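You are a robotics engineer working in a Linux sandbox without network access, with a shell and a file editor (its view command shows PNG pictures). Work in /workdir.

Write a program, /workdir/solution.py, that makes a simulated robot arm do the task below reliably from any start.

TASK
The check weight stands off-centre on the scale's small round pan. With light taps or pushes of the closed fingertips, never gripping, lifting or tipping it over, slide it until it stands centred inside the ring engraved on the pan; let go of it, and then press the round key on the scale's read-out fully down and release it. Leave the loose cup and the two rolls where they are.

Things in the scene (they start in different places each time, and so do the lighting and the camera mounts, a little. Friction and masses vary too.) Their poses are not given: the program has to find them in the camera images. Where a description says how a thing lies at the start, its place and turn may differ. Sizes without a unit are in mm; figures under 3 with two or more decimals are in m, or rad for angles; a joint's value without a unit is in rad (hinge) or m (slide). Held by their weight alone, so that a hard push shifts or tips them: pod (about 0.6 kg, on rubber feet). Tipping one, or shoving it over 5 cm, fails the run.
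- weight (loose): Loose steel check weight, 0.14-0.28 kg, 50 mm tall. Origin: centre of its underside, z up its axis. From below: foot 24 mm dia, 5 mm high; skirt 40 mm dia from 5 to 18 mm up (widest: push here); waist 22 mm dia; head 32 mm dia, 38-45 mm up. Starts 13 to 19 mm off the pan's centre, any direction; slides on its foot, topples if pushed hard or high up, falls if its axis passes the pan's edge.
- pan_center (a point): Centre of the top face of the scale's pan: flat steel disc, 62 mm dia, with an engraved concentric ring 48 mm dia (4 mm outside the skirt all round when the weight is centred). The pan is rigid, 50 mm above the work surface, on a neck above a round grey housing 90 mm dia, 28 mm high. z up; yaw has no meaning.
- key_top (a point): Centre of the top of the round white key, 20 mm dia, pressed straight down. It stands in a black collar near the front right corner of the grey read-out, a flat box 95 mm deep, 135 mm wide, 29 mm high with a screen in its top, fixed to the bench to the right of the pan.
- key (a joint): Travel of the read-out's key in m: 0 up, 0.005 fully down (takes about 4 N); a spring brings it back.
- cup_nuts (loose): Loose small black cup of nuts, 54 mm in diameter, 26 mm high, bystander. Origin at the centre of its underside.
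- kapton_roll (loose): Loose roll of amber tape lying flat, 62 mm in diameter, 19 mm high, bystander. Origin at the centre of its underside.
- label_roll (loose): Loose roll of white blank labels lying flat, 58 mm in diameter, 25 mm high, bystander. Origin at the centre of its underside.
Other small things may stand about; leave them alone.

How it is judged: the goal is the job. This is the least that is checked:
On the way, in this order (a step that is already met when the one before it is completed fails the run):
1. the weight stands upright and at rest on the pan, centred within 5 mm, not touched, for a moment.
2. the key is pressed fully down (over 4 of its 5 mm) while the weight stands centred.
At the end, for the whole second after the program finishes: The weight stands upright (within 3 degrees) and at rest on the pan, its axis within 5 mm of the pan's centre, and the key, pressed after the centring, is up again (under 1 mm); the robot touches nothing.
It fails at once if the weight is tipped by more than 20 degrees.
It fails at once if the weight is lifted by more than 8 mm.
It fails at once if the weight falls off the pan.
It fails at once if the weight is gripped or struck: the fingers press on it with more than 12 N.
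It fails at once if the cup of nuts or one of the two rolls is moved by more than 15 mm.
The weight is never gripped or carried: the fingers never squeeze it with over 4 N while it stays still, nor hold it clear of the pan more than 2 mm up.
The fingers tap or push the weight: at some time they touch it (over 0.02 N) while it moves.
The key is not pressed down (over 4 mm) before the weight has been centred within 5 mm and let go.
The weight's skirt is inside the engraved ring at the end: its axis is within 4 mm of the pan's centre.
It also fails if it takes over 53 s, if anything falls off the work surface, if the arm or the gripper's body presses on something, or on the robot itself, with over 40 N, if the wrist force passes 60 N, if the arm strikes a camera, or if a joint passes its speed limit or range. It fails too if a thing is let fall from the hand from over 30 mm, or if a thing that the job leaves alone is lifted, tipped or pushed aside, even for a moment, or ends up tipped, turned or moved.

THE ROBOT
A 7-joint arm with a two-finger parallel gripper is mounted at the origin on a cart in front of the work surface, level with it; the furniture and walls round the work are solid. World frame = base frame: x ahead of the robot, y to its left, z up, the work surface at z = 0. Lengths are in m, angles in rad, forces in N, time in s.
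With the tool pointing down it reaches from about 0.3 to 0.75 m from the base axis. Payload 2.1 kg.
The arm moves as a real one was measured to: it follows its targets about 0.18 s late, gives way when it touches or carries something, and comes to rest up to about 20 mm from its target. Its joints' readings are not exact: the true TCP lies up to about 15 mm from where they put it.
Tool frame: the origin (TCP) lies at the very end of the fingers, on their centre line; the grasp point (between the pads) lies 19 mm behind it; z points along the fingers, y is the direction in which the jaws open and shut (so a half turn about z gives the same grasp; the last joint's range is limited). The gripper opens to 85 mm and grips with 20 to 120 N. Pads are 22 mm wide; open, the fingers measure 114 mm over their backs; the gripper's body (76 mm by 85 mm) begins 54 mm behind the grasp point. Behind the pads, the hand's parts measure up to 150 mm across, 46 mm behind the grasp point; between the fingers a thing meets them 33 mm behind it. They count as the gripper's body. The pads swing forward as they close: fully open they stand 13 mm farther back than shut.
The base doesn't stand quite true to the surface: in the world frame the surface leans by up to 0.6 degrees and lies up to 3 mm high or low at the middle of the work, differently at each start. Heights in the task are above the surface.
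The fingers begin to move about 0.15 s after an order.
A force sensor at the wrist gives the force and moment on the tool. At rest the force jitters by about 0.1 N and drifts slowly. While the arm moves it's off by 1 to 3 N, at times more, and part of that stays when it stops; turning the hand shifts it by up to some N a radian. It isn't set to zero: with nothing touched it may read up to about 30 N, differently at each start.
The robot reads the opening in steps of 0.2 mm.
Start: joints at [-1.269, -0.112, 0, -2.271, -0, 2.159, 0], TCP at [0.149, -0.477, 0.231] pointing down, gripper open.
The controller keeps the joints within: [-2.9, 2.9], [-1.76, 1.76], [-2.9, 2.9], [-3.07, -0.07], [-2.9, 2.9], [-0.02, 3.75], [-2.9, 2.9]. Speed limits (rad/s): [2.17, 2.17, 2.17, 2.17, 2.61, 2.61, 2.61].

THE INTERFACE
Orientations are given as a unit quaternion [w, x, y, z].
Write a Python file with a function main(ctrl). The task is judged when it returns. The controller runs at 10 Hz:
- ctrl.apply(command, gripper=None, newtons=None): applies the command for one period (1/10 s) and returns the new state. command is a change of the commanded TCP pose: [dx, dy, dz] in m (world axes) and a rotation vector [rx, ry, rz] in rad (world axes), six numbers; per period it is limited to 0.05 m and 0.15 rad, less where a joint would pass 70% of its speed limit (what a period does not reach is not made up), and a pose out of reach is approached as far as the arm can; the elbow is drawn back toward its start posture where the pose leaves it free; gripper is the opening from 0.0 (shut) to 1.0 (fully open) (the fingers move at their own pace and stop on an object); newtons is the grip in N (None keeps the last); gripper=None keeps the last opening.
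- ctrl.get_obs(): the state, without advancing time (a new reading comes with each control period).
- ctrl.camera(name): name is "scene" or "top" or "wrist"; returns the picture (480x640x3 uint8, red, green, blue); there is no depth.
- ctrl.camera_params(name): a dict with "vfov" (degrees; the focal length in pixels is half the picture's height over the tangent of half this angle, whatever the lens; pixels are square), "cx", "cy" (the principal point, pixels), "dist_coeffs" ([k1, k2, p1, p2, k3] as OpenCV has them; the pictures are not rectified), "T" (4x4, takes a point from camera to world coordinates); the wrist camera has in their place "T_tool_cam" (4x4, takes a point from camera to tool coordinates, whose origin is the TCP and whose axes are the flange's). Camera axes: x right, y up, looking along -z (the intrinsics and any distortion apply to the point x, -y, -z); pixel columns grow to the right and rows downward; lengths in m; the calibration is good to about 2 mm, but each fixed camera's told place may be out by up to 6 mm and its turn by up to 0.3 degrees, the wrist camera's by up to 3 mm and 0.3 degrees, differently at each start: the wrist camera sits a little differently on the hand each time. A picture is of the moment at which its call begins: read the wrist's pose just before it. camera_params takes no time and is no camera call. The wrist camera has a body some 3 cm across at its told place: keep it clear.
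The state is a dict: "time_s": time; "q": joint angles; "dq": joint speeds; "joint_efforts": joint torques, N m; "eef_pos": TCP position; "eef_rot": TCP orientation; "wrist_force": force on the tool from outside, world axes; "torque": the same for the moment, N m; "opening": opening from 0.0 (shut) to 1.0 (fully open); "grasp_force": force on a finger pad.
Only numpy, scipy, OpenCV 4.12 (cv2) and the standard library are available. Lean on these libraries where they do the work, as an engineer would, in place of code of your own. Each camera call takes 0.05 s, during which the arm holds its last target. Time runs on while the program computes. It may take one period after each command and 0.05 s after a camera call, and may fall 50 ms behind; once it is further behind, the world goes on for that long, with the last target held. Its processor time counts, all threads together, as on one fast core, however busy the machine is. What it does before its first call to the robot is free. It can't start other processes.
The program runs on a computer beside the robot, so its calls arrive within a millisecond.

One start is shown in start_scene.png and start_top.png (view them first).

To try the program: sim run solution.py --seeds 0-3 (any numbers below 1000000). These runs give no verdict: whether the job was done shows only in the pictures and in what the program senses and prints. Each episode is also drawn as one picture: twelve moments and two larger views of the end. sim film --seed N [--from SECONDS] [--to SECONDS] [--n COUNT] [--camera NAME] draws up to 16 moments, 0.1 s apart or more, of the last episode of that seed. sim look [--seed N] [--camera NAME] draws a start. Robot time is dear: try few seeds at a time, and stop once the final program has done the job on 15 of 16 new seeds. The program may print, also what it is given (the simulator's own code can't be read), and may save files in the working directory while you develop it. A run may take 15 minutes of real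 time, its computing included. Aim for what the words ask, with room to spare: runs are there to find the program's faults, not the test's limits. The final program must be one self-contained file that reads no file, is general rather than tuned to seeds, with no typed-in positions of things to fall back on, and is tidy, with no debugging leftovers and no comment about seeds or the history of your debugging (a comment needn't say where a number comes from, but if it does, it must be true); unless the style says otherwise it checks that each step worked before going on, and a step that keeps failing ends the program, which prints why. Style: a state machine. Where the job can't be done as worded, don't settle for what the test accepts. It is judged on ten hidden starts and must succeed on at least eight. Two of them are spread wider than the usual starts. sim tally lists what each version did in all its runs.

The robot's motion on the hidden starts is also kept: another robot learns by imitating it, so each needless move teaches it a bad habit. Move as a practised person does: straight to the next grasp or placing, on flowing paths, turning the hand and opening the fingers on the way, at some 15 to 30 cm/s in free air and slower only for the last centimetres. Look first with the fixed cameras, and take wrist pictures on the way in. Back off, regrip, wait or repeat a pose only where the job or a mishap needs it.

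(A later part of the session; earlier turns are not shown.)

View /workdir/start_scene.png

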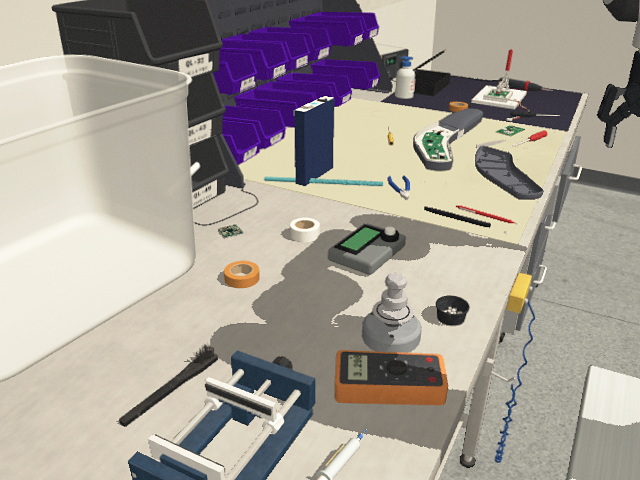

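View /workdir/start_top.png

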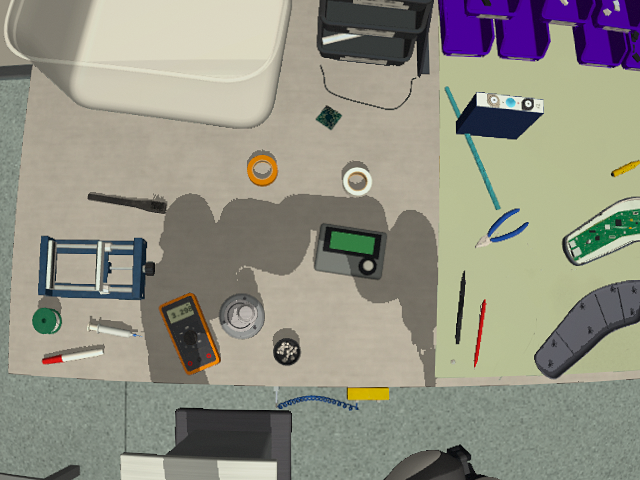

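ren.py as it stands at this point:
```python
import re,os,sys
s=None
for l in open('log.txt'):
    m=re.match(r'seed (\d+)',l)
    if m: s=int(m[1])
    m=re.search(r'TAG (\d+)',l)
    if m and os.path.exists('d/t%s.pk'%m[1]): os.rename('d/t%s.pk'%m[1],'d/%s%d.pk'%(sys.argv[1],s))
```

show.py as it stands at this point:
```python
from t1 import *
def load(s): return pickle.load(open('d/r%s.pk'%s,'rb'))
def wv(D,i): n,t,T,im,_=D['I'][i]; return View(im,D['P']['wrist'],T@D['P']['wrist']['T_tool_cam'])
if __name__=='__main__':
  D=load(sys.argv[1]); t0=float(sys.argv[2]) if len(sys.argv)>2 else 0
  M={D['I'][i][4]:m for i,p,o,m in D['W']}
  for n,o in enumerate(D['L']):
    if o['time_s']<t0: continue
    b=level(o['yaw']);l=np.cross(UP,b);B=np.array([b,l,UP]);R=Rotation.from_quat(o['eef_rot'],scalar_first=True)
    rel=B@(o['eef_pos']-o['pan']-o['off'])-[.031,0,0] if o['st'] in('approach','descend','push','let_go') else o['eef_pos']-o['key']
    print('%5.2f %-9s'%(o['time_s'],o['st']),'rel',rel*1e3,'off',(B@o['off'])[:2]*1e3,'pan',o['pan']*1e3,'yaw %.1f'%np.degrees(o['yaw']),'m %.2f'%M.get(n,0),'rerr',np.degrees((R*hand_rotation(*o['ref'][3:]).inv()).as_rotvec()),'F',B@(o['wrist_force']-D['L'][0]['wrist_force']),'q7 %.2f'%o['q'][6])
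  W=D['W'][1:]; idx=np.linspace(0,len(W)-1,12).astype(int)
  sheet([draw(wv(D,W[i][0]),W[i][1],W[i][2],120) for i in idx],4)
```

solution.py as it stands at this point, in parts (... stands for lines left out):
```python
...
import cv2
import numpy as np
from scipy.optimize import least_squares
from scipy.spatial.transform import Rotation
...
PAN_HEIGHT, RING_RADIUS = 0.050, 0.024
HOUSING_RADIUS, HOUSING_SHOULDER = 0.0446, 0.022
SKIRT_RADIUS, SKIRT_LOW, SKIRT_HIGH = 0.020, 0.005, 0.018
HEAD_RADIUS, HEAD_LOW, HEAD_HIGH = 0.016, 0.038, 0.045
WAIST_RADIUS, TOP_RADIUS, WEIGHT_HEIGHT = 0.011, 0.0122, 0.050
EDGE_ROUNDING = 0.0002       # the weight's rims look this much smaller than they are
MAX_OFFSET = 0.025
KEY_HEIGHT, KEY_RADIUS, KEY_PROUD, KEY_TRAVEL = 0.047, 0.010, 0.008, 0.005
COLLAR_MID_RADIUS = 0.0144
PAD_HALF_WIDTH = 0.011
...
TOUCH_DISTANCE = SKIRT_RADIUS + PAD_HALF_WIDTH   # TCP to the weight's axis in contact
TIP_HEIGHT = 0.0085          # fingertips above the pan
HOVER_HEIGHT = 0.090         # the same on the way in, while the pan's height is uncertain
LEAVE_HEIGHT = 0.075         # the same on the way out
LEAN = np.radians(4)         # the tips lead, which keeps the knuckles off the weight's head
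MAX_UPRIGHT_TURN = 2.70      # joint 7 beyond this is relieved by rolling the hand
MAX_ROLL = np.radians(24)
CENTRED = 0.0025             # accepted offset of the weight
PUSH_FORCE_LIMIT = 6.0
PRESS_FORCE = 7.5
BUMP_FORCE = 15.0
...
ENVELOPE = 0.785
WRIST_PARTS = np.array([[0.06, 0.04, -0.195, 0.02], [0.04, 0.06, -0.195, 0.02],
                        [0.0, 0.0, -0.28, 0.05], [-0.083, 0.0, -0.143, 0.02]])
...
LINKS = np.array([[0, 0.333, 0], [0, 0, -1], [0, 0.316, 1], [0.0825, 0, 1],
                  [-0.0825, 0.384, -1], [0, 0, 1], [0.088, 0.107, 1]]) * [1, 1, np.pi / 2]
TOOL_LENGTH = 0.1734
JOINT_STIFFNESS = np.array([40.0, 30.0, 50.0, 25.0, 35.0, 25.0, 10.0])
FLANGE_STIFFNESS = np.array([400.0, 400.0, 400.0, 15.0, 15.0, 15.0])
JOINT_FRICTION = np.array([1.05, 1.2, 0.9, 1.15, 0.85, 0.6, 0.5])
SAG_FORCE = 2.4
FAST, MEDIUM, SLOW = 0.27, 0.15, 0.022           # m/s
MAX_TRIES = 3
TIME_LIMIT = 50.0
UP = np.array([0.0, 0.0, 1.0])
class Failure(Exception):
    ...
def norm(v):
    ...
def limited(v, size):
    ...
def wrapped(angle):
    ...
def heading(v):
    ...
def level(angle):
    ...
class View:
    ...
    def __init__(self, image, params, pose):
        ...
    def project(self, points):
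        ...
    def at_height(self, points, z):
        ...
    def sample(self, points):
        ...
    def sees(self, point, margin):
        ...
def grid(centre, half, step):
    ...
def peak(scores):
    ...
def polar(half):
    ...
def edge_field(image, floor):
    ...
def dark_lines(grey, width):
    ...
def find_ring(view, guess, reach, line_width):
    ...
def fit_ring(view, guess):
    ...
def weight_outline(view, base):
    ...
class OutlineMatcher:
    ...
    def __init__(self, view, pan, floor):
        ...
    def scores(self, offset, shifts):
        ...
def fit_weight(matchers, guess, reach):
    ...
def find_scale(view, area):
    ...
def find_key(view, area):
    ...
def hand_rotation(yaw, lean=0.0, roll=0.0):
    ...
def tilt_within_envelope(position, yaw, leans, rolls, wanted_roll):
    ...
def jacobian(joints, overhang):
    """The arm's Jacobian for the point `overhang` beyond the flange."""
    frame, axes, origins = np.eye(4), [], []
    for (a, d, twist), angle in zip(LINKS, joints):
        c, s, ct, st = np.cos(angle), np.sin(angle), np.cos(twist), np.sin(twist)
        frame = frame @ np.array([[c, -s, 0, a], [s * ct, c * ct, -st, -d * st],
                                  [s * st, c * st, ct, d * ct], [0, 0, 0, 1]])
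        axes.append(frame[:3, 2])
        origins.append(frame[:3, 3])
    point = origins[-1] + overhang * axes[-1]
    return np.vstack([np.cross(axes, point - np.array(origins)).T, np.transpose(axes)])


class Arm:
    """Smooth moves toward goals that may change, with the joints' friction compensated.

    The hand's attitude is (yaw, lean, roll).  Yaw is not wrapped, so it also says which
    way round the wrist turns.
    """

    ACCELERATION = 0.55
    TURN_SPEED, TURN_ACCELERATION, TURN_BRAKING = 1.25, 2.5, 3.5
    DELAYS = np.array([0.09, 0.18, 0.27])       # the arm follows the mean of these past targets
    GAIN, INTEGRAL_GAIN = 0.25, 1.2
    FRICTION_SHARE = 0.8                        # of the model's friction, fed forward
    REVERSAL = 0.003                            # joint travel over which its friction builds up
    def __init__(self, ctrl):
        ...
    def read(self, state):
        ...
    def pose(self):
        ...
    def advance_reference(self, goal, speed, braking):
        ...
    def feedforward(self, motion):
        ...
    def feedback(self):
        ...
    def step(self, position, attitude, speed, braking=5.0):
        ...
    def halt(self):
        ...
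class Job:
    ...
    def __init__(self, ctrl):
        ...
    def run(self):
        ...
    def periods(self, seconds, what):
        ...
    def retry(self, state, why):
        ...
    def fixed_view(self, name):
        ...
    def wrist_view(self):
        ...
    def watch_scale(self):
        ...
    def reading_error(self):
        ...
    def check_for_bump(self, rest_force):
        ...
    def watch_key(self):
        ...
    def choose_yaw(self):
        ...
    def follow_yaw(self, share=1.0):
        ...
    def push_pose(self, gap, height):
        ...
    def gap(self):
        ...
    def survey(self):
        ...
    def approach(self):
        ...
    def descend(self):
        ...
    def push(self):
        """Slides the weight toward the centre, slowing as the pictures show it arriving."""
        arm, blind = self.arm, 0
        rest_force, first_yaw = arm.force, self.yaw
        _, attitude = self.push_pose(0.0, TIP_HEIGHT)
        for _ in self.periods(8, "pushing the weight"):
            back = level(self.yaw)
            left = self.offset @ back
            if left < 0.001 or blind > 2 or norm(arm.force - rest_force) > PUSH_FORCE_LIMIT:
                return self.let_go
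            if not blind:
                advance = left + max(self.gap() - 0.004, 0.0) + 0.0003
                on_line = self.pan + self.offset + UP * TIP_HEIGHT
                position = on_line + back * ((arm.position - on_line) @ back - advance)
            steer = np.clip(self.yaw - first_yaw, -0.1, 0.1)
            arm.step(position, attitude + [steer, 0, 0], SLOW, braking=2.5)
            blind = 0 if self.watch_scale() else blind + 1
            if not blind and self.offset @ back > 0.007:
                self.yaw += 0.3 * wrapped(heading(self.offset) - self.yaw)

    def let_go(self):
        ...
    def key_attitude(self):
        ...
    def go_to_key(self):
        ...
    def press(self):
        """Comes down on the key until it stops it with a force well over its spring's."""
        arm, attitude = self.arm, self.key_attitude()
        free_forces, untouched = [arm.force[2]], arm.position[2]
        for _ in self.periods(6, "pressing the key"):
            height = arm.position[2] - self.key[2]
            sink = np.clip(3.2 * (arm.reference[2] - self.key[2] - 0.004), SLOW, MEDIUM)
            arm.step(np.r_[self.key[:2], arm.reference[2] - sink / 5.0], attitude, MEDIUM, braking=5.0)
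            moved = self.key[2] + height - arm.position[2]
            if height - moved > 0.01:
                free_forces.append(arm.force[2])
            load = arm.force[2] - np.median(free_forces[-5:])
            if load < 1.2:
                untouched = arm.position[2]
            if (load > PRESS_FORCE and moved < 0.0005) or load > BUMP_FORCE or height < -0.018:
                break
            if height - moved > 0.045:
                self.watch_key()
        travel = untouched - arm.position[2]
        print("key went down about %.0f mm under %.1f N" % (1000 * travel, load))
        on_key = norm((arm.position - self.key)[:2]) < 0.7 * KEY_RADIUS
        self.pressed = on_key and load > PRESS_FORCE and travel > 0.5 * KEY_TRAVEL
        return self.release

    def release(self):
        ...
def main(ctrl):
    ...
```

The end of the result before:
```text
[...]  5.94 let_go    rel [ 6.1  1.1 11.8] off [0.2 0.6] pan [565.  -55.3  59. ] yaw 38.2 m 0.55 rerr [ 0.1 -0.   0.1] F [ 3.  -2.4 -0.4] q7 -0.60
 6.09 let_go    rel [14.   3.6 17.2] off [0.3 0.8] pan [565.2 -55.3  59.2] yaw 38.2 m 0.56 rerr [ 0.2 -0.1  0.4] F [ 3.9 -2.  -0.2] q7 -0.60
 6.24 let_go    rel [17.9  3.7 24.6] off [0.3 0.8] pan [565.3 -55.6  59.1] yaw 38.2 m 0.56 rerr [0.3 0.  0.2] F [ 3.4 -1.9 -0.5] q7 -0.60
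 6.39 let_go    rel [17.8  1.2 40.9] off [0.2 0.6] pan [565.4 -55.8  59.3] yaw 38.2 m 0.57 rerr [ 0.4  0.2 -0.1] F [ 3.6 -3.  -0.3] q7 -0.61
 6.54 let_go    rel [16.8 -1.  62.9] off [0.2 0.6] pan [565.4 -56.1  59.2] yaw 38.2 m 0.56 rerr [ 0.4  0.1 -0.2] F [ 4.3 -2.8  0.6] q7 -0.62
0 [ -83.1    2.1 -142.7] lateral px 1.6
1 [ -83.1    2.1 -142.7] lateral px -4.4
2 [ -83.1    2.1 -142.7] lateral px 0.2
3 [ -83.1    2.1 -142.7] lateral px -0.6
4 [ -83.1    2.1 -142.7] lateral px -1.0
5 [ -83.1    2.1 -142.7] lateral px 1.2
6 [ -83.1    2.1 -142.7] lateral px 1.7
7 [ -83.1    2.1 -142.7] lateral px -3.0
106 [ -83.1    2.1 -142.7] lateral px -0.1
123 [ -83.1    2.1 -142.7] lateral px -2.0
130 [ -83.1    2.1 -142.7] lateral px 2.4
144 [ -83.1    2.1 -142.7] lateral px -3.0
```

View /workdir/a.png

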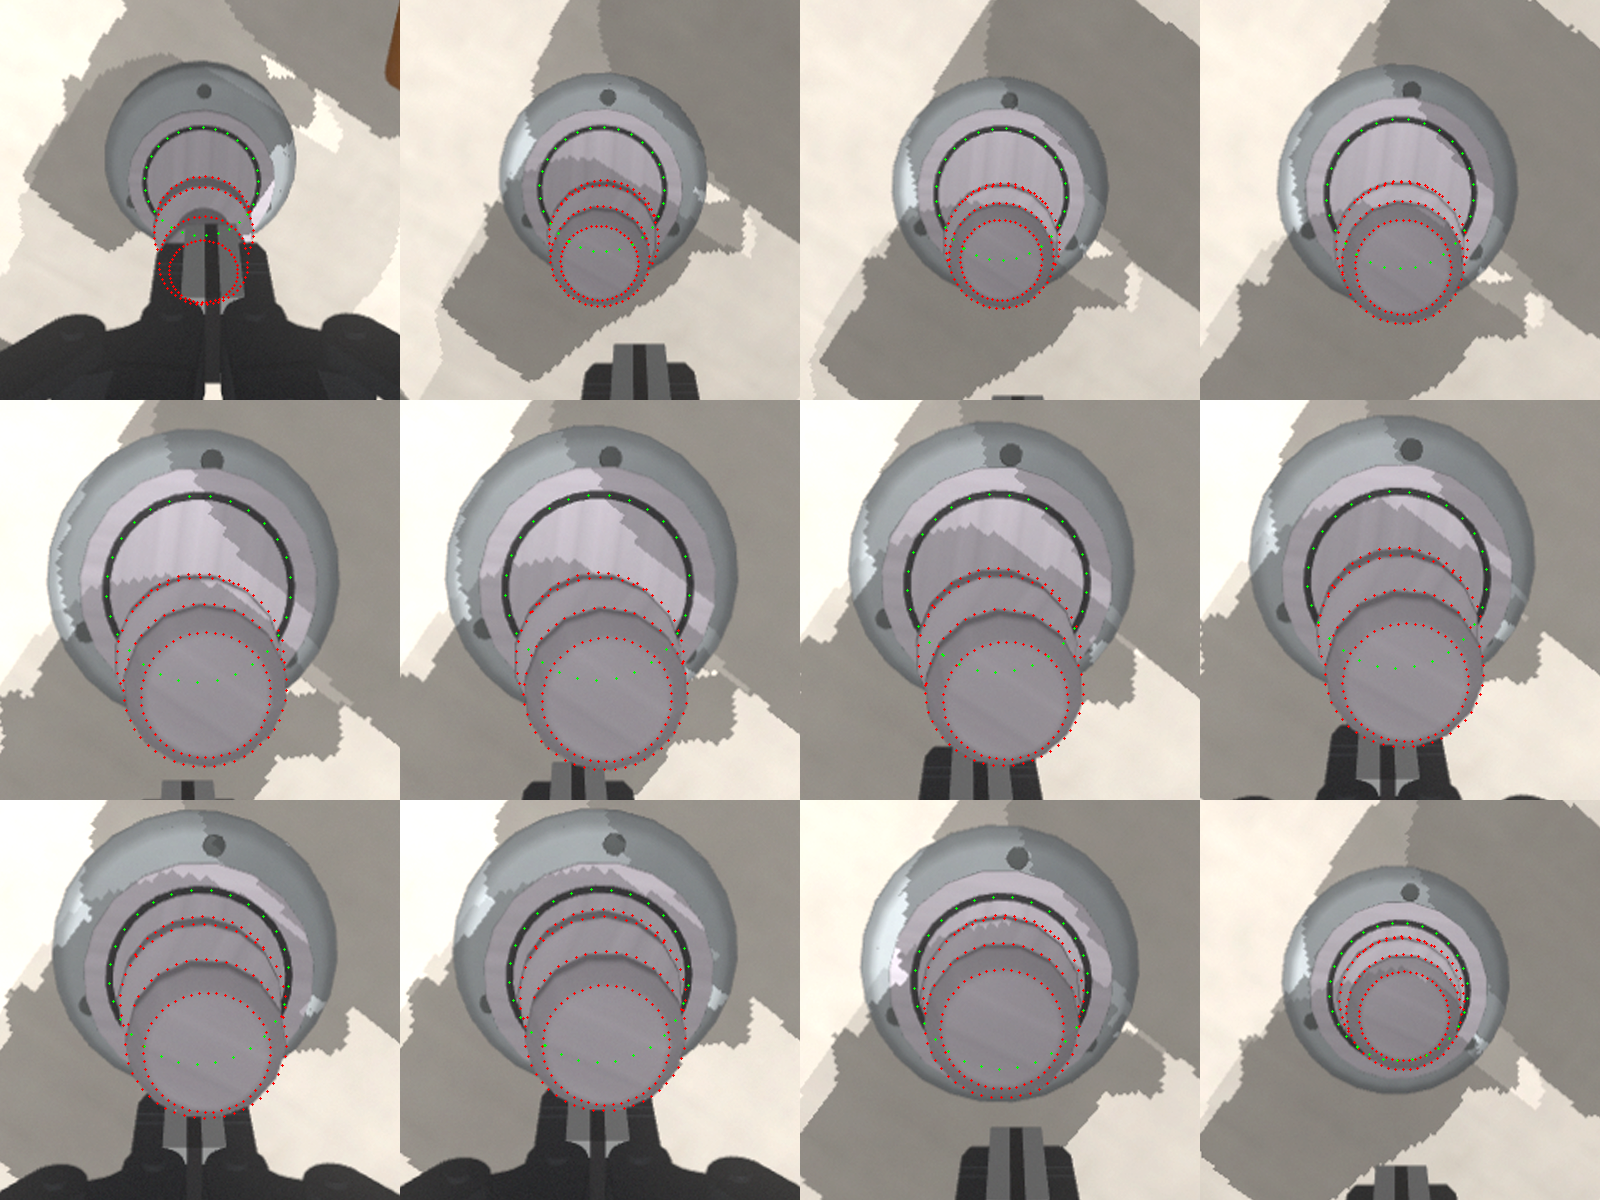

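```bash
cd /workdir; sed -i 's/= 0.25, 1.2/= 0.3, 1.5/; s/FRICTION_SHARE = 0.8 /FRICTION_SHARE = 0.85/; s/sink = np.clip(3.2 \* (arm.reference\[2\] - self.key\[2\] - 0.004), SLOW, MEDIUM)/sink = np.clip(2.8 * (arm.reference[2] - self.key[2] - 0.002), PRESS_SPEED, MEDIUM)/; s/^FAST, MEDIUM, SLOW = .*/FAST, MEDIUM, SLOW, PRESS_SPEED = 0.27, 0.15, 0.022, 0.03       # m\/s/' solution.py
sed 's/left = self.offset @ back$/left = self.offset @ back + (0.0 if self.tries else 0.0045)/' solution.py > over.py; cat over.py hook.py > dev.py; sim run dev.py --seeds 8 > log.txt; python3 ren.py r; cat log.txt; python3 show.py 8 4.5 | cut -c1-110 | awk 'NR%2' | head -42; cat solution.py
```

```text
seed 8: ran (18.53 s, 0.18 s of it while the program computed)
  peaks (forces smoothed over 0.04 s; joint_speed as a share of its limit): {'wrist_N': 14.97, 'joint_speed': 0.47}
  printed:
    weight is 3.9 mm off centre
    trying again: the weight is not centred
    weight is 0.3 mm off centre
    key went down about 5 mm under 13.0 N
    done
    TAG 38811092
seed 8 drawn, picture: /workdir/pics/film_41_8.png
1 run
 4.63 push      rel [-2.7  0.5 10.6] off [12.5 -0. ] pan [626.8 -25.8  57.9] yaw -74.2 m 0.49 rerr [-0.4 -0.1 
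 4.93 push      rel [-2.8  0.3  9.3] off [ 6.2 -0.1] pan [626.9 -25.6  58.1] yaw -74.2 m 0.49 rerr [-0.2 -0.1 
 5.23 push      rel [-1.6  0.1  9.1] off [ 0.4 -0.1] pan [627.  -25.5  58.2] yaw -74.2 m 0.47 rerr [-0.2 -0.  
 5.53 push      rel [-0. -0.  9.] off [-2.8 -0.3] pan [627.  -25.5  58.3] yaw -74.2 m 0.47 rerr [-0.1 -0.  -0.
 5.83 let_go    rel [ 0.2 -0.2  8.8] off [-3.6 -0.2] pan [627.  -25.4  58.3] yaw -74.2 m 0.47 rerr [-0.1  0.  
 6.13 let_go    rel [12.5 -1.  15.6] off [-3.8 -0.2] pan [627.  -25.7  58.4] yaw -74.2 m 0.49 rerr [ 0.3 -0.  
 6.43 let_go    rel [13.6  1.5 41.5] off [-3.8 -0.4] pan [627.  -26.   58.4] yaw -74.2 m 0.43 rerr [ 1.1  0.1 
 6.73 approach  rel [-74.5   1.4  78.2] off [3.9 0. ] pan [627.1 -27.1  58.5] yaw 109.4 m 0.49 rerr [ 0.8 -0.2
 6.93 approach  rel [-56.6   0.4  80.4] off [3.9 0. ] pan [627.1 -27.1  58.5] yaw 109.4 m 0.00 rerr [  0.7  -0
 7.13 approach  rel [-16.2  -3.   81.4] off [3.9 0. ] pan [627.1 -27.1  58.5] yaw 109.4 m 0.00 rerr [  0.6   0
 7.33 approach  rel [10.6 -2.6 88.4] off [3.9 0. ] pan [627.1 -27.1  58.5] yaw 109.4 m 0.00 rerr [  0.8  -0.  
 7.53 approach  rel [15.4 -1.  90.7] off [3.9 0. ] pan [627.1 -27.1  58.5] yaw 109.4 m 0.00 rerr [  0.8  -0.1 
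 7.73 approach  rel [16.7  0.7 90. ] off [3.9 0. ] pan [627.1 -27.1  58.5] yaw 109.4 m 0.00 rerr [  0.8  -0.1 
 7.93 approach  rel [19.   0.5 90.2] off [3.9 0. ] pan [627.1 -27.1  58.5] yaw 109.4 m 0.00 rerr [  0.8  -0.1 
 8.13 approach  rel [19.2  0.1 90.4] off [3.9 0. ] pan [627.1 -27.1  58.5] yaw 109.4 m 0.00 rerr [  0.9  -0.1 
 8.33 approach  rel [18.9 -0.2 90.7] off [3.9 0. ] pan [627.1 -27.1  58.5] yaw 109.4 m 0.00 rerr [  0.9   0.1 
 8.53 approach  rel [18.9 -0.6 91. ] off [3.9 0. ] pan [627.1 -27.1  58.5] yaw 109.4 m 0.00 rerr [  0.8   0.5 
 8.73 approach  rel [19.1 -3.2 87.3] off [3.9 0. ] pan [627.1 -27.1  58.5] yaw 109.4 m 0.00 rerr [  1.    0.3 
 8.93 approach  rel [19.3 -2.5 85.6] off [3.9 0. ] pan [627.1 -27.1  58.5] yaw 109.4 m 0.00 rerr [  1.1   0.2 
 9.23 approach  rel [19.2  2.  90.5] off [3.5 0. ] pan [632.1 -24.8  60.2] yaw 111.5 m 0.53 rerr [  0.9   0.2 
 9.53 descend   rel [19.6  2.1 84. ] off [3.3 0. ] pan [631.9 -24.4  59.8] yaw 109.5 m 0.52 rerr [ 0.8  0.1 -5
 9.83 descend   rel [18.5  3.6 43.4] off [ 3.5 -0. ] pan [631.6 -23.6  59.3] yaw 108.9 m 0.53 rerr [ 0.7  0.  
10.13 descend   rel [14.9  5.1 11.8] off [ 3. -0.] pan [631.5 -22.5  59.7] yaw 108.1 m 0.55 rerr [ 0.7  0.3 -0
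10.43 descend   rel [ 9.9  1.3 12.1] off [ 3. -0.] pan [631.5 -22.2  60.2] yaw 107.4 m 0.55 rerr [-0.  -0.2  0
10.73 push      rel [ 5.2 -0.7 11.2] off [ 3. -0.] pan [631.3 -22.3  59.9] yaw 107.3 m 0.56 rerr [-0.4 -0.3  0
11.03 push      rel [-0.2  0.9  8.1] off [2.8 0.1] pan [631.2 -22.3  60. ] yaw 107.3 m 0.58 rerr [-0.1 -0.  -0
11.33 push      rel [-1.  -0.1  8.7] off [ 3. -0.] pan [631.2 -22.3  60. ] yaw 107.3 m 0.59 rerr [ 0.1 -0.   0
11.63 push      rel [-1.4 -0.1  8.7] off [ 2.6 -0.1] pan [631.2 -22.3  59.9] yaw 107.3 m 0.60 rerr [ 0.1 -0.  
11.93 push      rel [-1.7 -0.1  8.7] off [ 1.1 -0. ] pan [631.1 -22.3  60. ] yaw 107.3 m 0.59 rerr [ 0.1  0.  
12.23 let_go    rel [ 6.6 -1.2 10. ] off [ 0.1 -0.1] pan [631.1 -22.1  60. ] yaw 107.3 m 0.62 rerr [0.2 0.2 0.
12.53 let_go    rel [20.7 -2.8 23.6] off [0.1 0.1] pan [631.4 -22.   60.3] yaw 107.3 m 0.57 rerr [0.5 0.3 0.2]
12.83 let_go    rel [15.  -0.6 63.3] off [0.3 0. ] pan [631.5 -22.7  60.7] yaw 107.3 m 0.52 rerr [ 0.5  0.2 -0
13.08 go_to_key rel [227.5 407.1  82.7] off [0.3 0. ] pan [631.4 -23.2  60.4] yaw 107.3 m 0.00 rerr [ 0.4 -0.2
13.28 go_to_key rel [211.9 375.6  79. ] off [0.3 0. ] pan [631.4 -23.2  60.4] yaw 107.3 m 0.00 rerr [0.1 0.4 0
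13.48 go_to_key rel [187.6 324.6  78.7] off [0.3 0. ] pan [631.4 -23.2  60.4] yaw 107.3 m 0.00 rerr [-1.1  0. 
13.68 go_to_key rel [157.9 277.4  80.5] off [0.3 0. ] pan [631.4 -23.2  60.4] yaw 107.3 m 0.00 rerr [-0.9  0.1
13.88 go_to_key rel [129.9 230.6  80.3] off [0.3 0. ] pan [631.4 -23.2  60.4] yaw 107.3 m 0.00 rerr [-0.4  0.2
14.08 go_to_key rel [102.8 184.2  78.2] off [0.3 0. ] pan [631.4 -23.2  60.4] yaw 107.3 m 0.00 rerr [-0.   0.2
14.28 go_to_key rel [ 75.7 137.6  77.3] off [0.3 0. ] pan [631.4 -23.2  60.4] yaw 107.3 m 0.00 rerr [ 0.1  0.3
14.48 go_to_key rel [47.8 91.9 77.5] off [0.3 0. ] pan [631.4 -23.2  60.4] yaw 107.3 m 0.00 rerr [ 0.2  0.1 -0
14.68 go_to_key rel [22.  51.5 78.1] off [0.3 0. ] pan [631.4 -23.2  60.4] yaw 107.3 m 0.00 rerr [ 0.1 -0.1 -0
14.98 press     rel [ 9.6 16.8 75.1] off [0.3 0. ] pan [631.4 -23.2  60.4] yaw 107.3 m 0.00 rerr [-0.2 -0.1 -0
"""Centre the check weight on the scale's pan with a fingertip push, then press the key.

The fixed cameras find the pan, the weight and the key.  The wrist camera then measures
them relative to the hand, which cancels the error of the joint readings.  The weight is
pushed with the side of the closed fingertips that faces the wrist camera, so that its
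offset from the engraved ring is in view throughout the push.
"""
import cv2
import numpy as np
from scipy.optimize import least_squares
from scipy.spatial.transform import Rotation

cv2.setNumThreads(1)

# Sizes of the things (m).  The weight's heights are above the pan.
PAN_HEIGHT, RING_RADIUS = 0.050, 0.024
HOUSING_RADIUS, HOUSING_SHOULDER = 0.0446, 0.022
SKIRT_RADIUS, SKIRT_LOW, SKIRT_HIGH = 0.020, 0.005, 0.018
HEAD_RADIUS, HEAD_LOW, HEAD_HIGH = 0.016, 0.038, 0.045
WAIST_RADIUS, TOP_RADIUS, WEIGHT_HEIGHT = 0.011, 0.0122, 0.050
EDGE_ROUNDING = 0.0002       # the weight's rims look this much smaller than they are
MAX_OFFSET = 0.025
KEY_HEIGHT, KEY_RADIUS, KEY_PROUD, KEY_TRAVEL = 0.047, 0.010, 0.008, 0.005
COLLAR_MID_RADIUS = 0.0144
PAD_HALF_WIDTH = 0.011

# The push.
TOUCH_DISTANCE = SKIRT_RADIUS + PAD_HALF_WIDTH   # TCP to the weight's axis in contact
TIP_HEIGHT = 0.0085          # fingertips above the pan
HOVER_HEIGHT = 0.090         # the same on the way in, while the pan's height is uncertain
LEAVE_HEIGHT = 0.075         # the same on the way out
LEAN = np.radians(4)         # the tips lead, which keeps the knuckles off the weight's head
MAX_UPRIGHT_TURN = 2.70      # joint 7 beyond this is relieved by rolling the hand
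MAX_ROLL = np.radians(24)
CENTRED = 0.0025             # accepted offset of the weight
PUSH_FORCE_LIMIT = 6.0
PRESS_FORCE = 7.5
BUMP_FORCE = 15.0

# Tall furniture lines the back of the bench, so the wrist keeps within this distance of the
# base axis.  Its outermost parts are taken as spheres (x, y, z, radius) in the tool frame.
ENVELOPE = 0.785
WRIST_PARTS = np.array([[0.06, 0.04, -0.195, 0.02], [0.04, 0.06, -0.195, 0.02],
                        [0.0, 0.0, -0.28, 0.05], [-0.083, 0.0, -0.143, 0.02]])

# The arm: links as (a, d, twist) in the modified Denavit-Hartenberg form, and an
# approximate model of how its controller gives way.
LINKS = np.array([[0, 0.333, 0], [0, 0, -1], [0, 0.316, 1], [0.0825, 0, 1],
                  [-0.0825, 0.384, -1], [0, 0, 1], [0.088, 0.107, 1]]) * [1, 1, np.pi / 2]
TOOL_LENGTH = 0.1734
JOINT_STIFFNESS = np.array([40.0, 30.0, 50.0, 25.0, 35.0, 25.0, 10.0])
FLANGE_STIFFNESS = np.array([400.0, 400.0, 400.0, 15.0, 15.0, 15.0])
JOINT_FRICTION = np.array([1.05, 1.2, 0.9, 1.15, 0.85, 0.6, 0.5])
SAG_FORCE = 2.4

FAST, MEDIUM, SLOW, PRESS_SPEED = 0.27, 0.15, 0.022, 0.03       # m/s
MAX_TRIES = 3
TIME_LIMIT = 50.0
UP = np.array([0.0, 0.0, 1.0])


class Failure(Exception):
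    """A step cannot be done; the text says why."""


def norm(v):
    return float(np.linalg.norm(v))


def limited(v, size):
    return v * min(1.0, size / max(norm(v), 1e-12))


def wrapped(angle):
    return (angle + np.pi) % (2 * np.pi) - np.pi


def heading(v):
    return np.arctan2(v[1], v[0])


def level(angle):
    """Horizontal unit vector(s) at the given heading(s)."""
    return np.stack([np.cos(angle), np.sin(angle), np.zeros_like(angle)], -1)


# ---------------------------------------------------------------- vision

class View:
    """A picture with its camera model."""

    def __init__(self, image, params, pose):
        self.image = image
        self.origin = pose[:3, 3]
        self.axes = pose[:3, :3] * [1, -1, -1]
        self.focal = image.shape[0] / 2 / np.tan(np.radians(params["vfov"]) / 2)
        self.centre = np.array([params["cx"], params["cy"]])
        self.distortion = np.asarray(params["dist_coeffs"], float)

    def project(self, points):
        """Pixels of an array of world points (radial distortion)."""
        local = (points - self.origin) @ self.axes
        flat = local[..., :2] / np.maximum(local[..., 2:], 1e-3)
        r2 = np.minimum(flat[..., :1] ** 2 + flat[..., 1:] ** 2, 2.0)
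        k1, k2, _, _, k3 = self.distortion
        scale = self.focal * (1 + r2 * (k1 + r2 * (k2 + r2 * k3)))
        return (self.centre + flat * scale).astype(np.float32)

    def at_height(self, points, z):
        """Where the lines of sight through the points meet the level z."""
        rays = points - self.origin
        return self.origin + rays * (z - self.origin[2]) / rays[..., 2:]

    def sample(self, points):
        """Colours at a 2-D array of world points."""
        return cv2.remap(self.image, self.project(points), None, cv2.INTER_LINEAR,
                         borderMode=cv2.BORDER_REPLICATE).astype(np.float32)

    def sees(self, point, margin):
        u, v = self.project(point)
        return margin < u < self.image.shape[1] - margin and margin < v < self.image.shape[0] - margin


def grid(centre, half, step):
    """A level square of world points."""
    ticks = np.arange(-round(half / step), round(half / step) + 1) * step
    x, y = np.meshgrid(ticks, ticks, indexing="ij")
    return centre + np.dstack([x, y, np.zeros_like(x)])


def peak(scores):
    return np.unravel_index(scores.argmax(), scores.shape)


def polar(half):
    """Radius and angle of each cell of a filter kernel."""
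    y, x = np.mgrid[-half:half + 1, -half:half + 1]
    return np.hypot(x, y), np.arctan2(y, x)


def edge_field(image, floor):
    """Edge directions as (cos, sin) of twice their angle.

    Faint edges count nearly as much as strong ones, down to a gradient of `floor`.
    """
    smooth = cv2.GaussianBlur(image.astype(np.float32), (0, 0), 0.8)
    gx = cv2.Sobel(smooth, -1, 1, 0, scale=1 / 8)
    gy = cv2.Sobel(smooth, -1, 0, 1, scale=1 / 8)
    xx, yy, xy = (cv2.transform(p, np.full((1, 3), 1 / 3)) for p in (gx * gx, gy * gy, gx * gy))
    strongest = cv2.dilate(xx + yy, np.ones((3, 3), np.uint8)) + floor ** 2
    return np.dstack([(xx - yy) / strongest, 2 * xy / strongest])


def dark_lines(grey, width):
    """How much darker than both its sides each pixel of a thin line is (0 to 1)."""
    closed = cv2.morphologyEx(grey, cv2.MORPH_CLOSE,
                              cv2.getStructuringElement(cv2.MORPH_ELLIPSE, (width, width)))
    return (closed - grey) / (closed + 5)


def find_ring(view, guess, reach, line_width):
    """Coarse centre of the engraved ring, and its mean darkness."""
    step = 0.001
    points = grid(guess, reach + RING_RADIUS + 0.004, step)
    dark = dark_lines(view.sample(points).mean(2), line_width)
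    radius, _ = polar(round(RING_RADIUS / step) + 4)
    kernel = np.exp(-0.5 * ((radius - RING_RADIUS / step) / 1.2) ** 2).astype(np.float32)
    scores = cv2.matchTemplate(dark, kernel / kernel.sum(), cv2.TM_CCORR)
    return grid(guess, reach, step)[peak(scores)], float(scores.max())


def fit_ring(view, guess):
    """The pan's centre from a close picture of the ring, whose size gives the height."""
    centre = guess
    spokes = level(np.linspace(0, 2 * np.pi, 90, endpoint=False))
    for reach in (0.005, 0.003):
        radii = RING_RADIUS + np.arange(-reach, reach + 1e-6, 0.0002)
        grey = view.sample(centre + spokes[:, None] * radii[:, None]).mean(2)
        sides = np.minimum(grey[:, :3].mean(1), grey[:, -3:].mean(1))[:, None]
        lowest = grey.min(1, keepdims=True)
        dark = np.clip((sides - grey) / (sides - lowest + 1e-3) - 0.3, 0, 0.4) / 0.4
        width = dark.sum(1) * 0.0002
        good = (lowest < 0.7 * sides)[:, 0] & (width > 0.001) & (width < 0.003)
        if good.sum() < 25:
            return None
        marks = centre + spokes[good] * (dark[good] @ radii / dark[good].sum(1))[:, None]
        fit = least_squares(
            lambda c: np.linalg.norm(view.at_height(marks, c[2]) - c, axis=1) - RING_RADIUS,
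            centre, loss="cauchy", f_scale=0.0003, x_scale=0.001, gtol=None, max_nfev=12)
        centre = fit.x
    return centre if (np.abs(fit.fun) < 0.0004).sum() >= 25 else None


def weight_outline(view, base):
    """Visible rim points of a weight standing at `base`, and their tangents."""
    spokes = level(np.linspace(0, 2 * np.pi, 48, endpoint=False))
    near, far, all_round = [True], [False], [True, False]
    rims = ((TOP_RADIUS, WEIGHT_HEIGHT, all_round),
            (HEAD_RADIUS, HEAD_HIGH, far), (HEAD_RADIUS, HEAD_LOW, near),
            (SKIRT_RADIUS, SKIRT_HIGH, all_round), (SKIRT_RADIUS, SKIRT_LOW, near))
    screens = ((HEAD_RADIUS, HEAD_HIGH), (HEAD_RADIUS, HEAD_LOW), (WAIST_RADIUS, 0.028))
    points, tangents = [], []
    for radius, height, sides in rims:
        rim = base + spokes * (radius - EDGE_ROUNDING) + UP * height
        visible = np.isin(((view.origin - rim) * spokes).sum(1) > 0, sides)
        if height < HEAD_LOW:
            for screen_radius, z in screens:
                crossing = view.at_height(rim, base[2] + z) - base
                visible &= np.hypot(crossing[:, 0], crossing[:, 1]) > screen_radius
        points.append(rim[visible])
        tangents.append(np.cross(UP, spokes[visible]))
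    return np.vstack(points), np.vstack(tangents)


class OutlineMatcher:
    """Scores places of the weight on the pan against the edges in one picture."""

    def __init__(self, view, pan, floor):
        self.view, self.pan = view, pan
        box = np.stack([grid(pan + UP * z, 0.05, 0.05) for z in (0, WEIGHT_HEIGHT)])
        corners = view.project(box).reshape(-1, 2)
        self.corner = np.floor(np.maximum(corners.min(0), 0))
        (left, top), (right, bottom) = self.corner.astype(int), corners.max(0).astype(int)
        self.edges = edge_field(view.image[top:bottom, left:right], floor)

        # The ring is nearly the skirt's size, so its edges are played down.
        pixel = norm(pan - view.origin) / view.focal
        ring = view.project(pan + RING_RADIUS * level(np.linspace(0, 2 * np.pi, 64))) - self.corner
        band = cv2.polylines(np.zeros(self.edges.shape[:2], np.uint8),
< truncated lines 283-436 >
...otation(*due[3:]) * self.rotation.inv()).as_rotvec(), 0.03)]

        # The lag is only predicted well at low speed, so the integral fades at high speed.
        behind = self.reference - due
        trust = 1 / (1 + (norm(behind[:3]) / 0.015) ** 2 + (norm(behind[3:]) / 0.06) ** 2)
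        self.trim += self.INTEGRAL_GAIN * self.period * trust * error
        self.trim = np.r_[limited(self.trim[:3], 0.025), limited(self.trim[3:], 0.06)]
        return self.trim + self.GAIN * error

    def step(self, position, attitude, speed, braking=5.0):
        """One period toward the goal; near it the speed is `braking` times the distance left."""
        correction = self.feedback()
        correction += self.feedforward(self.advance_reference(np.r_[position, attitude], speed, braking))
        last_position, last_rotation = self.commanded
        target = Rotation.from_rotvec(correction[3:]) * hand_rotation(*self.reference[3:])
        shift = limited(self.reference[:3] + correction[:3] - last_position, 0.049)
        turn = limited((target * last_rotation.inv()).as_rotvec(), 0.148)
        self.commanded = (last_position + shift, Rotation.from_rotvec(turn) * last_rotation)
        before = self.time
        self.read(self.ctrl.apply(np.r_[shift, turn], gripper=0.0))
        self.period = float(np.clip(self.time - before, 0.1, 0.15))
        self.history.append(np.r_[self.time, self.reference])

    def halt(self):
        """Gives up the part of the move that the arm has not made yet."""
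        self.reference[:3] = self.position
        self.velocity[:] = 0
        self.history = [np.r_[self.time, self.reference]]


# ---------------------------------------------------------------- the job

class Job:
    """The state machine.  Each state is a method that returns the next state."""

    def __init__(self, ctrl):
        self.ctrl = ctrl
        self.arm = Arm(ctrl)
        self.wrist = ctrl.camera_params("wrist")
        self.pan = None             # centre of the pan's top
        self.offset = None          # from there to the weight's axis
        self.key = None             # centre of the key's top
        self.surveyed_pan = None    # the pan and the key as the top camera places them
        self.surveyed_key = None
        self.yaw = None             # heading of the offset, which the hand takes for the push
        self.tracking = False       # whether the last wrist picture showed the pan and the weight
        self.pressed = False
        self.tries = {}

    def run(self):
        state = self.survey
        while state is not None:
            state = state()

    def periods(self, seconds, what):
        """Yields until the step's time is up, which is a failure."""
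        end = min(self.arm.time + seconds, TIME_LIMIT)
        while self.arm.time < end:
            yield
        raise Failure("ran out of time while " + what)

    def retry(self, state, why):
        self.tries[why] = self.tries.get(why, 0) + 1
        if self.tries[why] >= MAX_TRIES:
            raise Failure(why)
        print("trying again:", why)
        return state

    # -- measuring

    def fixed_view(self, name):
        params = self.ctrl.camera_params(name)
        return View(self.ctrl.camera(name), params, params["T"])

    def wrist_view(self):
        pose = self.arm.pose() @ self.wrist["T_tool_cam"]
        return View(self.ctrl.camera("wrist"), self.wrist, pose)

    def watch_scale(self):
        """Updates the pan and the weight from a wrist picture; says whether both were seen."""
        view = self.wrist_view()
        if not view.sees(self.pan, 50):
            return False
        guess = self.pan if self.tracking else find_ring(view, self.pan, 0.028, 7)[0]
        pan = fit_ring(view, guess)
        low = self.arm.position[2] < self.pan[2] + WEIGHT_HEIGHT
        reach = 0.007 if self.tracking and low else 0.018
        self.tracking = False
        if pan is None or norm(pan - self.pan) > 0.04:
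            return False
        self.pan = pan
        offset, match = fit_weight([OutlineMatcher(view, pan, 0.8)], self.offset, reach)
        self.tracking = match > 0.2
        if self.tracking:
            self.offset = offset
        return self.tracking

    def reading_error(self):
        """How far the joint readings put things from where the top camera has them."""
        return self.pan - self.surveyed_pan

    def check_for_bump(self, rest_force):
        if norm(self.arm.force - rest_force) > BUMP_FORCE:
            self.arm.halt()
            self.arm.step(self.arm.position + UP * 0.01, self.arm.reference[3:], SLOW)
            raise Failure("the hand ran into something")

    def watch_key(self):
        """Updates the key from a wrist picture; says whether it was seen."""
        area = grid(self.key - UP * KEY_HEIGHT, 0.035, 0.0007)
        key, contrast = find_key(self.wrist_view(), area)
        seen = contrast > 0.2 and norm(key - self.key) < 0.02
        if seen:
            self.key = key
        return seen

    # -- geometry of the push

    def choose_yaw(self):
        """Takes the offset's heading, on the side that keeps joint 7 within half a turn."""
        bearing = heading(self.pan)
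        self.yaw = bearing + wrapped(heading(self.offset) - bearing)

    def follow_yaw(self, share=1.0):
        self.yaw += share * wrapped(heading(self.offset) - self.yaw)
        if abs(self.yaw - heading(self.pan)) > np.pi + 0.3:
            self.choose_yaw()

    def push_pose(self, gap, height):
        """TCP and attitude with the pads `gap` behind the skirt and `height` above the pan."""
        back = level(self.yaw)
        touch = self.pan + self.offset + back * TOUCH_DISTANCE + UP * TIP_HEIGHT
        position = touch + back * gap + UP * (height - TIP_HEIGHT)
        turn = self.yaw - heading(touch)

        # Rolling about the push direction leaves the pushing face as it is and unwinds
        # joint 7 by `relief` radians per radian, less the more the arm is stretched.
        relief = np.interp(norm(touch[:2]), [0.42, 0.60, 0.72], [2.0, 1.42, 1.0])
        unwind = np.sign(turn) * np.clip((abs(turn) - MAX_UPRIGHT_TURN) / relief, 0.0, MAX_ROLL)
        reachable = MAX_UPRIGHT_TURN + 0.05 + MAX_ROLL * relief
        yaw = heading(touch) + np.clip(turn, -reachable, reachable)

        # One roll serves the whole way down.  The hand may lean over the weight only while
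        # the fingers are still away from it.
        error = self.reading_error()
        _, roll = tilt_within_envelope(touch + back * 0.005 - error, yaw, np.linspace(0, LEAN, 5),
                                       np.linspace(-MAX_ROLL, MAX_ROLL, 161), unwind)
        least_lean = -5.0 * gap - 1.2 * (height - TIP_HEIGHT)
        lean, _ = tilt_within_envelope(position - error, yaw, np.linspace(least_lean, LEAN, 100), [roll], roll)
        return position, np.array([yaw, lean, roll])

    def gap(self):
        return (self.arm.position - self.pan - self.offset) @ level(self.yaw) - TOUCH_DISTANCE

    # -- states

    def survey(self):
        """Finds the scale, the weight and the key with the fixed cameras."""
        top, side = self.fixed_view("top"), self.fixed_view("scene")
        square = grid(np.zeros(3), 0.85, 0.002)
        area = square[square[:, 0, 0] > 0.25][:, np.abs(square[0, :, 1]) < 0.6]     # within reach
        quality, self.pan = find_scale(top, area)
        self.key, contrast = find_key(top, area)
        if quality < 0.004 or contrast < 0.2:
            return self.retry(self.survey, "the scale or its key is not to be seen from above")
        self.surveyed_pan, self.surveyed_key = self.pan, self.key
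        matchers = [OutlineMatcher(top, self.pan, 3.0)]
        if side.sees(self.pan, 40):
            matchers.append(OutlineMatcher(side, find_ring(side, self.pan, 0.022, 9)[0], 3.0))
        self.offset, _ = fit_weight(matchers, np.zeros(3), 0.021)
        self.choose_yaw()
        return self.approach

    def approach(self):
        """Flies to above the start of the push, closing the fingers and turning on the way."""
        arm, seen = self.arm, False
        for _ in self.periods(9, "looking for the ring and the weight with the wrist camera"):
            position, attitude = self.push_pose(0.018, HOVER_HEIGHT)
            distance = norm(position - arm.reference[:3])
            turn = norm(attitude - arm.reference[3:])
            if seen and distance < 0.04 and turn < 0.3:
                break
            arm.step(position, attitude, np.clip(arm.TURN_SPEED * distance / (turn + 1e-6), MEDIUM, FAST))
            if distance < 0.07 and turn < 0.6 and self.watch_scale():
                seen = True
                self.follow_yaw()
        if arm.opening > 0.05:
            raise Failure("the fingers did not close")
        return self.descend

    def descend(self):
        """Comes down behind the weight on a curve that runs out into the push."""
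        arm = self.arm
        rest_force = arm.force
        for _ in self.periods(7, "lining up behind the weight"):
            height = arm.position[2] - self.pan[2]
            planned = max(arm.reference[2] - self.pan[2], TIP_HEIGHT)
            position, attitude = self.push_pose(min(0.005 + 0.3 * planned, 0.018), planned)
            aside = abs((position - arm.position) @ np.cross(UP, level(self.yaw)))
            turn = abs(attitude[0] - arm.reference[3])
            if abs(height - TIP_HEIGHT - 0.001) < 0.004 and aside < 0.004 and turn < 0.04 and self.tracking:
                return self.push
            over_weight = height > WEIGHT_HEIGHT and self.gap() < 0.003
            position[2] = self.pan[2] + (LEAVE_HEIGHT if over_weight else TIP_HEIGHT)
            arm.step(position, attitude, MEDIUM, braking=3.2)
            self.check_for_bump(rest_force)
            if self.watch_scale():
                self.follow_yaw(0.6)

    def push(self):
        """Slides the weight toward the centre, slowing as the pictures show it arriving."""
        arm, blind = self.arm, 0
        rest_force, first_yaw = arm.force, self.yaw
        _, attitude = self.push_pose(0.0, TIP_HEIGHT)
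        for _ in self.periods(8, "pushing the weight"):
            back = level(self.yaw)
            left = self.offset @ back
            if left < 0.001 or blind > 2 or norm(arm.force - rest_force) > PUSH_FORCE_LIMIT:
                return self.let_go
            if not blind:
                advance = left + max(self.gap() - 0.004, 0.0) + 0.0003
                on_line = self.pan + self.offset + UP * TIP_HEIGHT
                position = on_line + back * ((arm.position - on_line) @ back - advance)
            steer = np.clip(self.yaw - first_yaw, -0.1, 0.1)
            arm.step(position, attitude + [steer, 0, 0], SLOW, braking=2.5)
            blind = 0 if self.watch_scale() else blind + 1
            if not blind and self.offset @ back > 0.007:
                self.yaw += 0.3 * wrapped(heading(self.offset) - self.yaw)

    def let_go(self):
        """Draws back and up from the weight, checking on the way where it stands."""
        arm, offsets = self.arm, []
        back, start = level(self.yaw), arm.position
        attitude = arm.reference[3:].copy()
        arm.halt()
        for _ in self.periods(5, "checking the weight after the push"):
            clear = (arm.position - start) @ back > 0.003
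            if arm.position[2] > self.pan[2] + WEIGHT_HEIGHT - 0.005 and len(offsets) >= 2:
                break
            rise = LEAVE_HEIGHT - TIP_HEIGHT if clear else 0.008
            arm.step(start + back * 0.013 + UP * rise, attitude, MEDIUM)
            if self.watch_scale() and clear:
                offsets.append(self.offset)
        self.offset = np.median(offsets, axis=0)
        print("weight is %.1f mm off centre" % (1000 * norm(self.offset)))
        if norm(self.offset) > CENTRED:
            self.choose_yaw()
            return self.retry(self.approach, "the weight is not centred")
        self.key = self.surveyed_key + self.reading_error()
        return self.go_to_key

    def key_attitude(self):
        """Upright, and turned no more than joint 7's range asks."""
        bearing = heading(self.key)
        turn = np.clip(self.arm.reference[3] - bearing, -MAX_UPRIGHT_TURN, MAX_UPRIGHT_TURN)
        return np.array([bearing + turn, 0.0, 0.0])

    def go_to_key(self):
        """Crosses to above the key, straightening the hand and finding the key on the way."""
        arm, seen = self.arm, False
        for _ in self.periods(6, "looking for the key with the wrist camera"):
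            distance = norm((self.key - arm.reference[:3])[:2])
            if seen and distance < 0.025:
                return self.press
            attitude = self.key_attitude()
            if norm((arm.reference[:3] - self.pan)[:2]) < 0.07:
                attitude[1:] = arm.reference[4:]        # stay inside the envelope
            arm.step(self.key + UP * LEAVE_HEIGHT, attitude, FAST)
            if distance < 0.06:
                seen = self.watch_key() or seen

    def press(self):
        """Comes down on the key until it stops it with a force well over its spring's."""
        arm, attitude = self.arm, self.key_attitude()
        free_forces, untouched = [arm.force[2]], arm.position[2]
        for _ in self.periods(6, "pressing the key"):
            height = arm.position[2] - self.key[2]
            sink = np.clip(2.8 * (arm.reference[2] - self.key[2] - 0.002), PRESS_SPEED, MEDIUM)
            arm.step(np.r_[self.key[:2], arm.reference[2] - sink / 5.0], attitude, MEDIUM, braking=5.0)
            moved = self.key[2] + height - arm.position[2]
            if height - moved > 0.01:
                free_forces.append(arm.force[2])
            load = arm.force[2] - np.median(free_forces[-5:])
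            if load < 1.2:
                untouched = arm.position[2]
            if (load > PRESS_FORCE and moved < 0.0005) or load > BUMP_FORCE or height < -0.018:
                break
            if height - moved > 0.045:
                self.watch_key()
        travel = untouched - arm.position[2]
        print("key went down about %.0f mm under %.1f N" % (1000 * travel, load))
        on_key = norm((arm.position - self.key)[:2]) < 0.7 * KEY_RADIUS
        self.pressed = on_key and load > PRESS_FORCE and travel > 0.5 * KEY_TRAVEL
        return self.release

    def release(self):
        """Lifts off the key and stops clear of everything."""
        arm, attitude = self.arm, self.key_attitude()
        arm.halt()
        for _ in self.periods(3, "lifting off the key"):
            arm.step(self.key + UP * 0.04, attitude, MEDIUM)
            if arm.position[2] > self.key[2] + 0.034:
                break
        return None if self.pressed else self.retry(self.go_to_key, "the key did not go fully down")


def main(ctrl):
    try:
        Job(ctrl).run()
        print("done")
    except Failure as failure:
        print("stopped:", failure)
```

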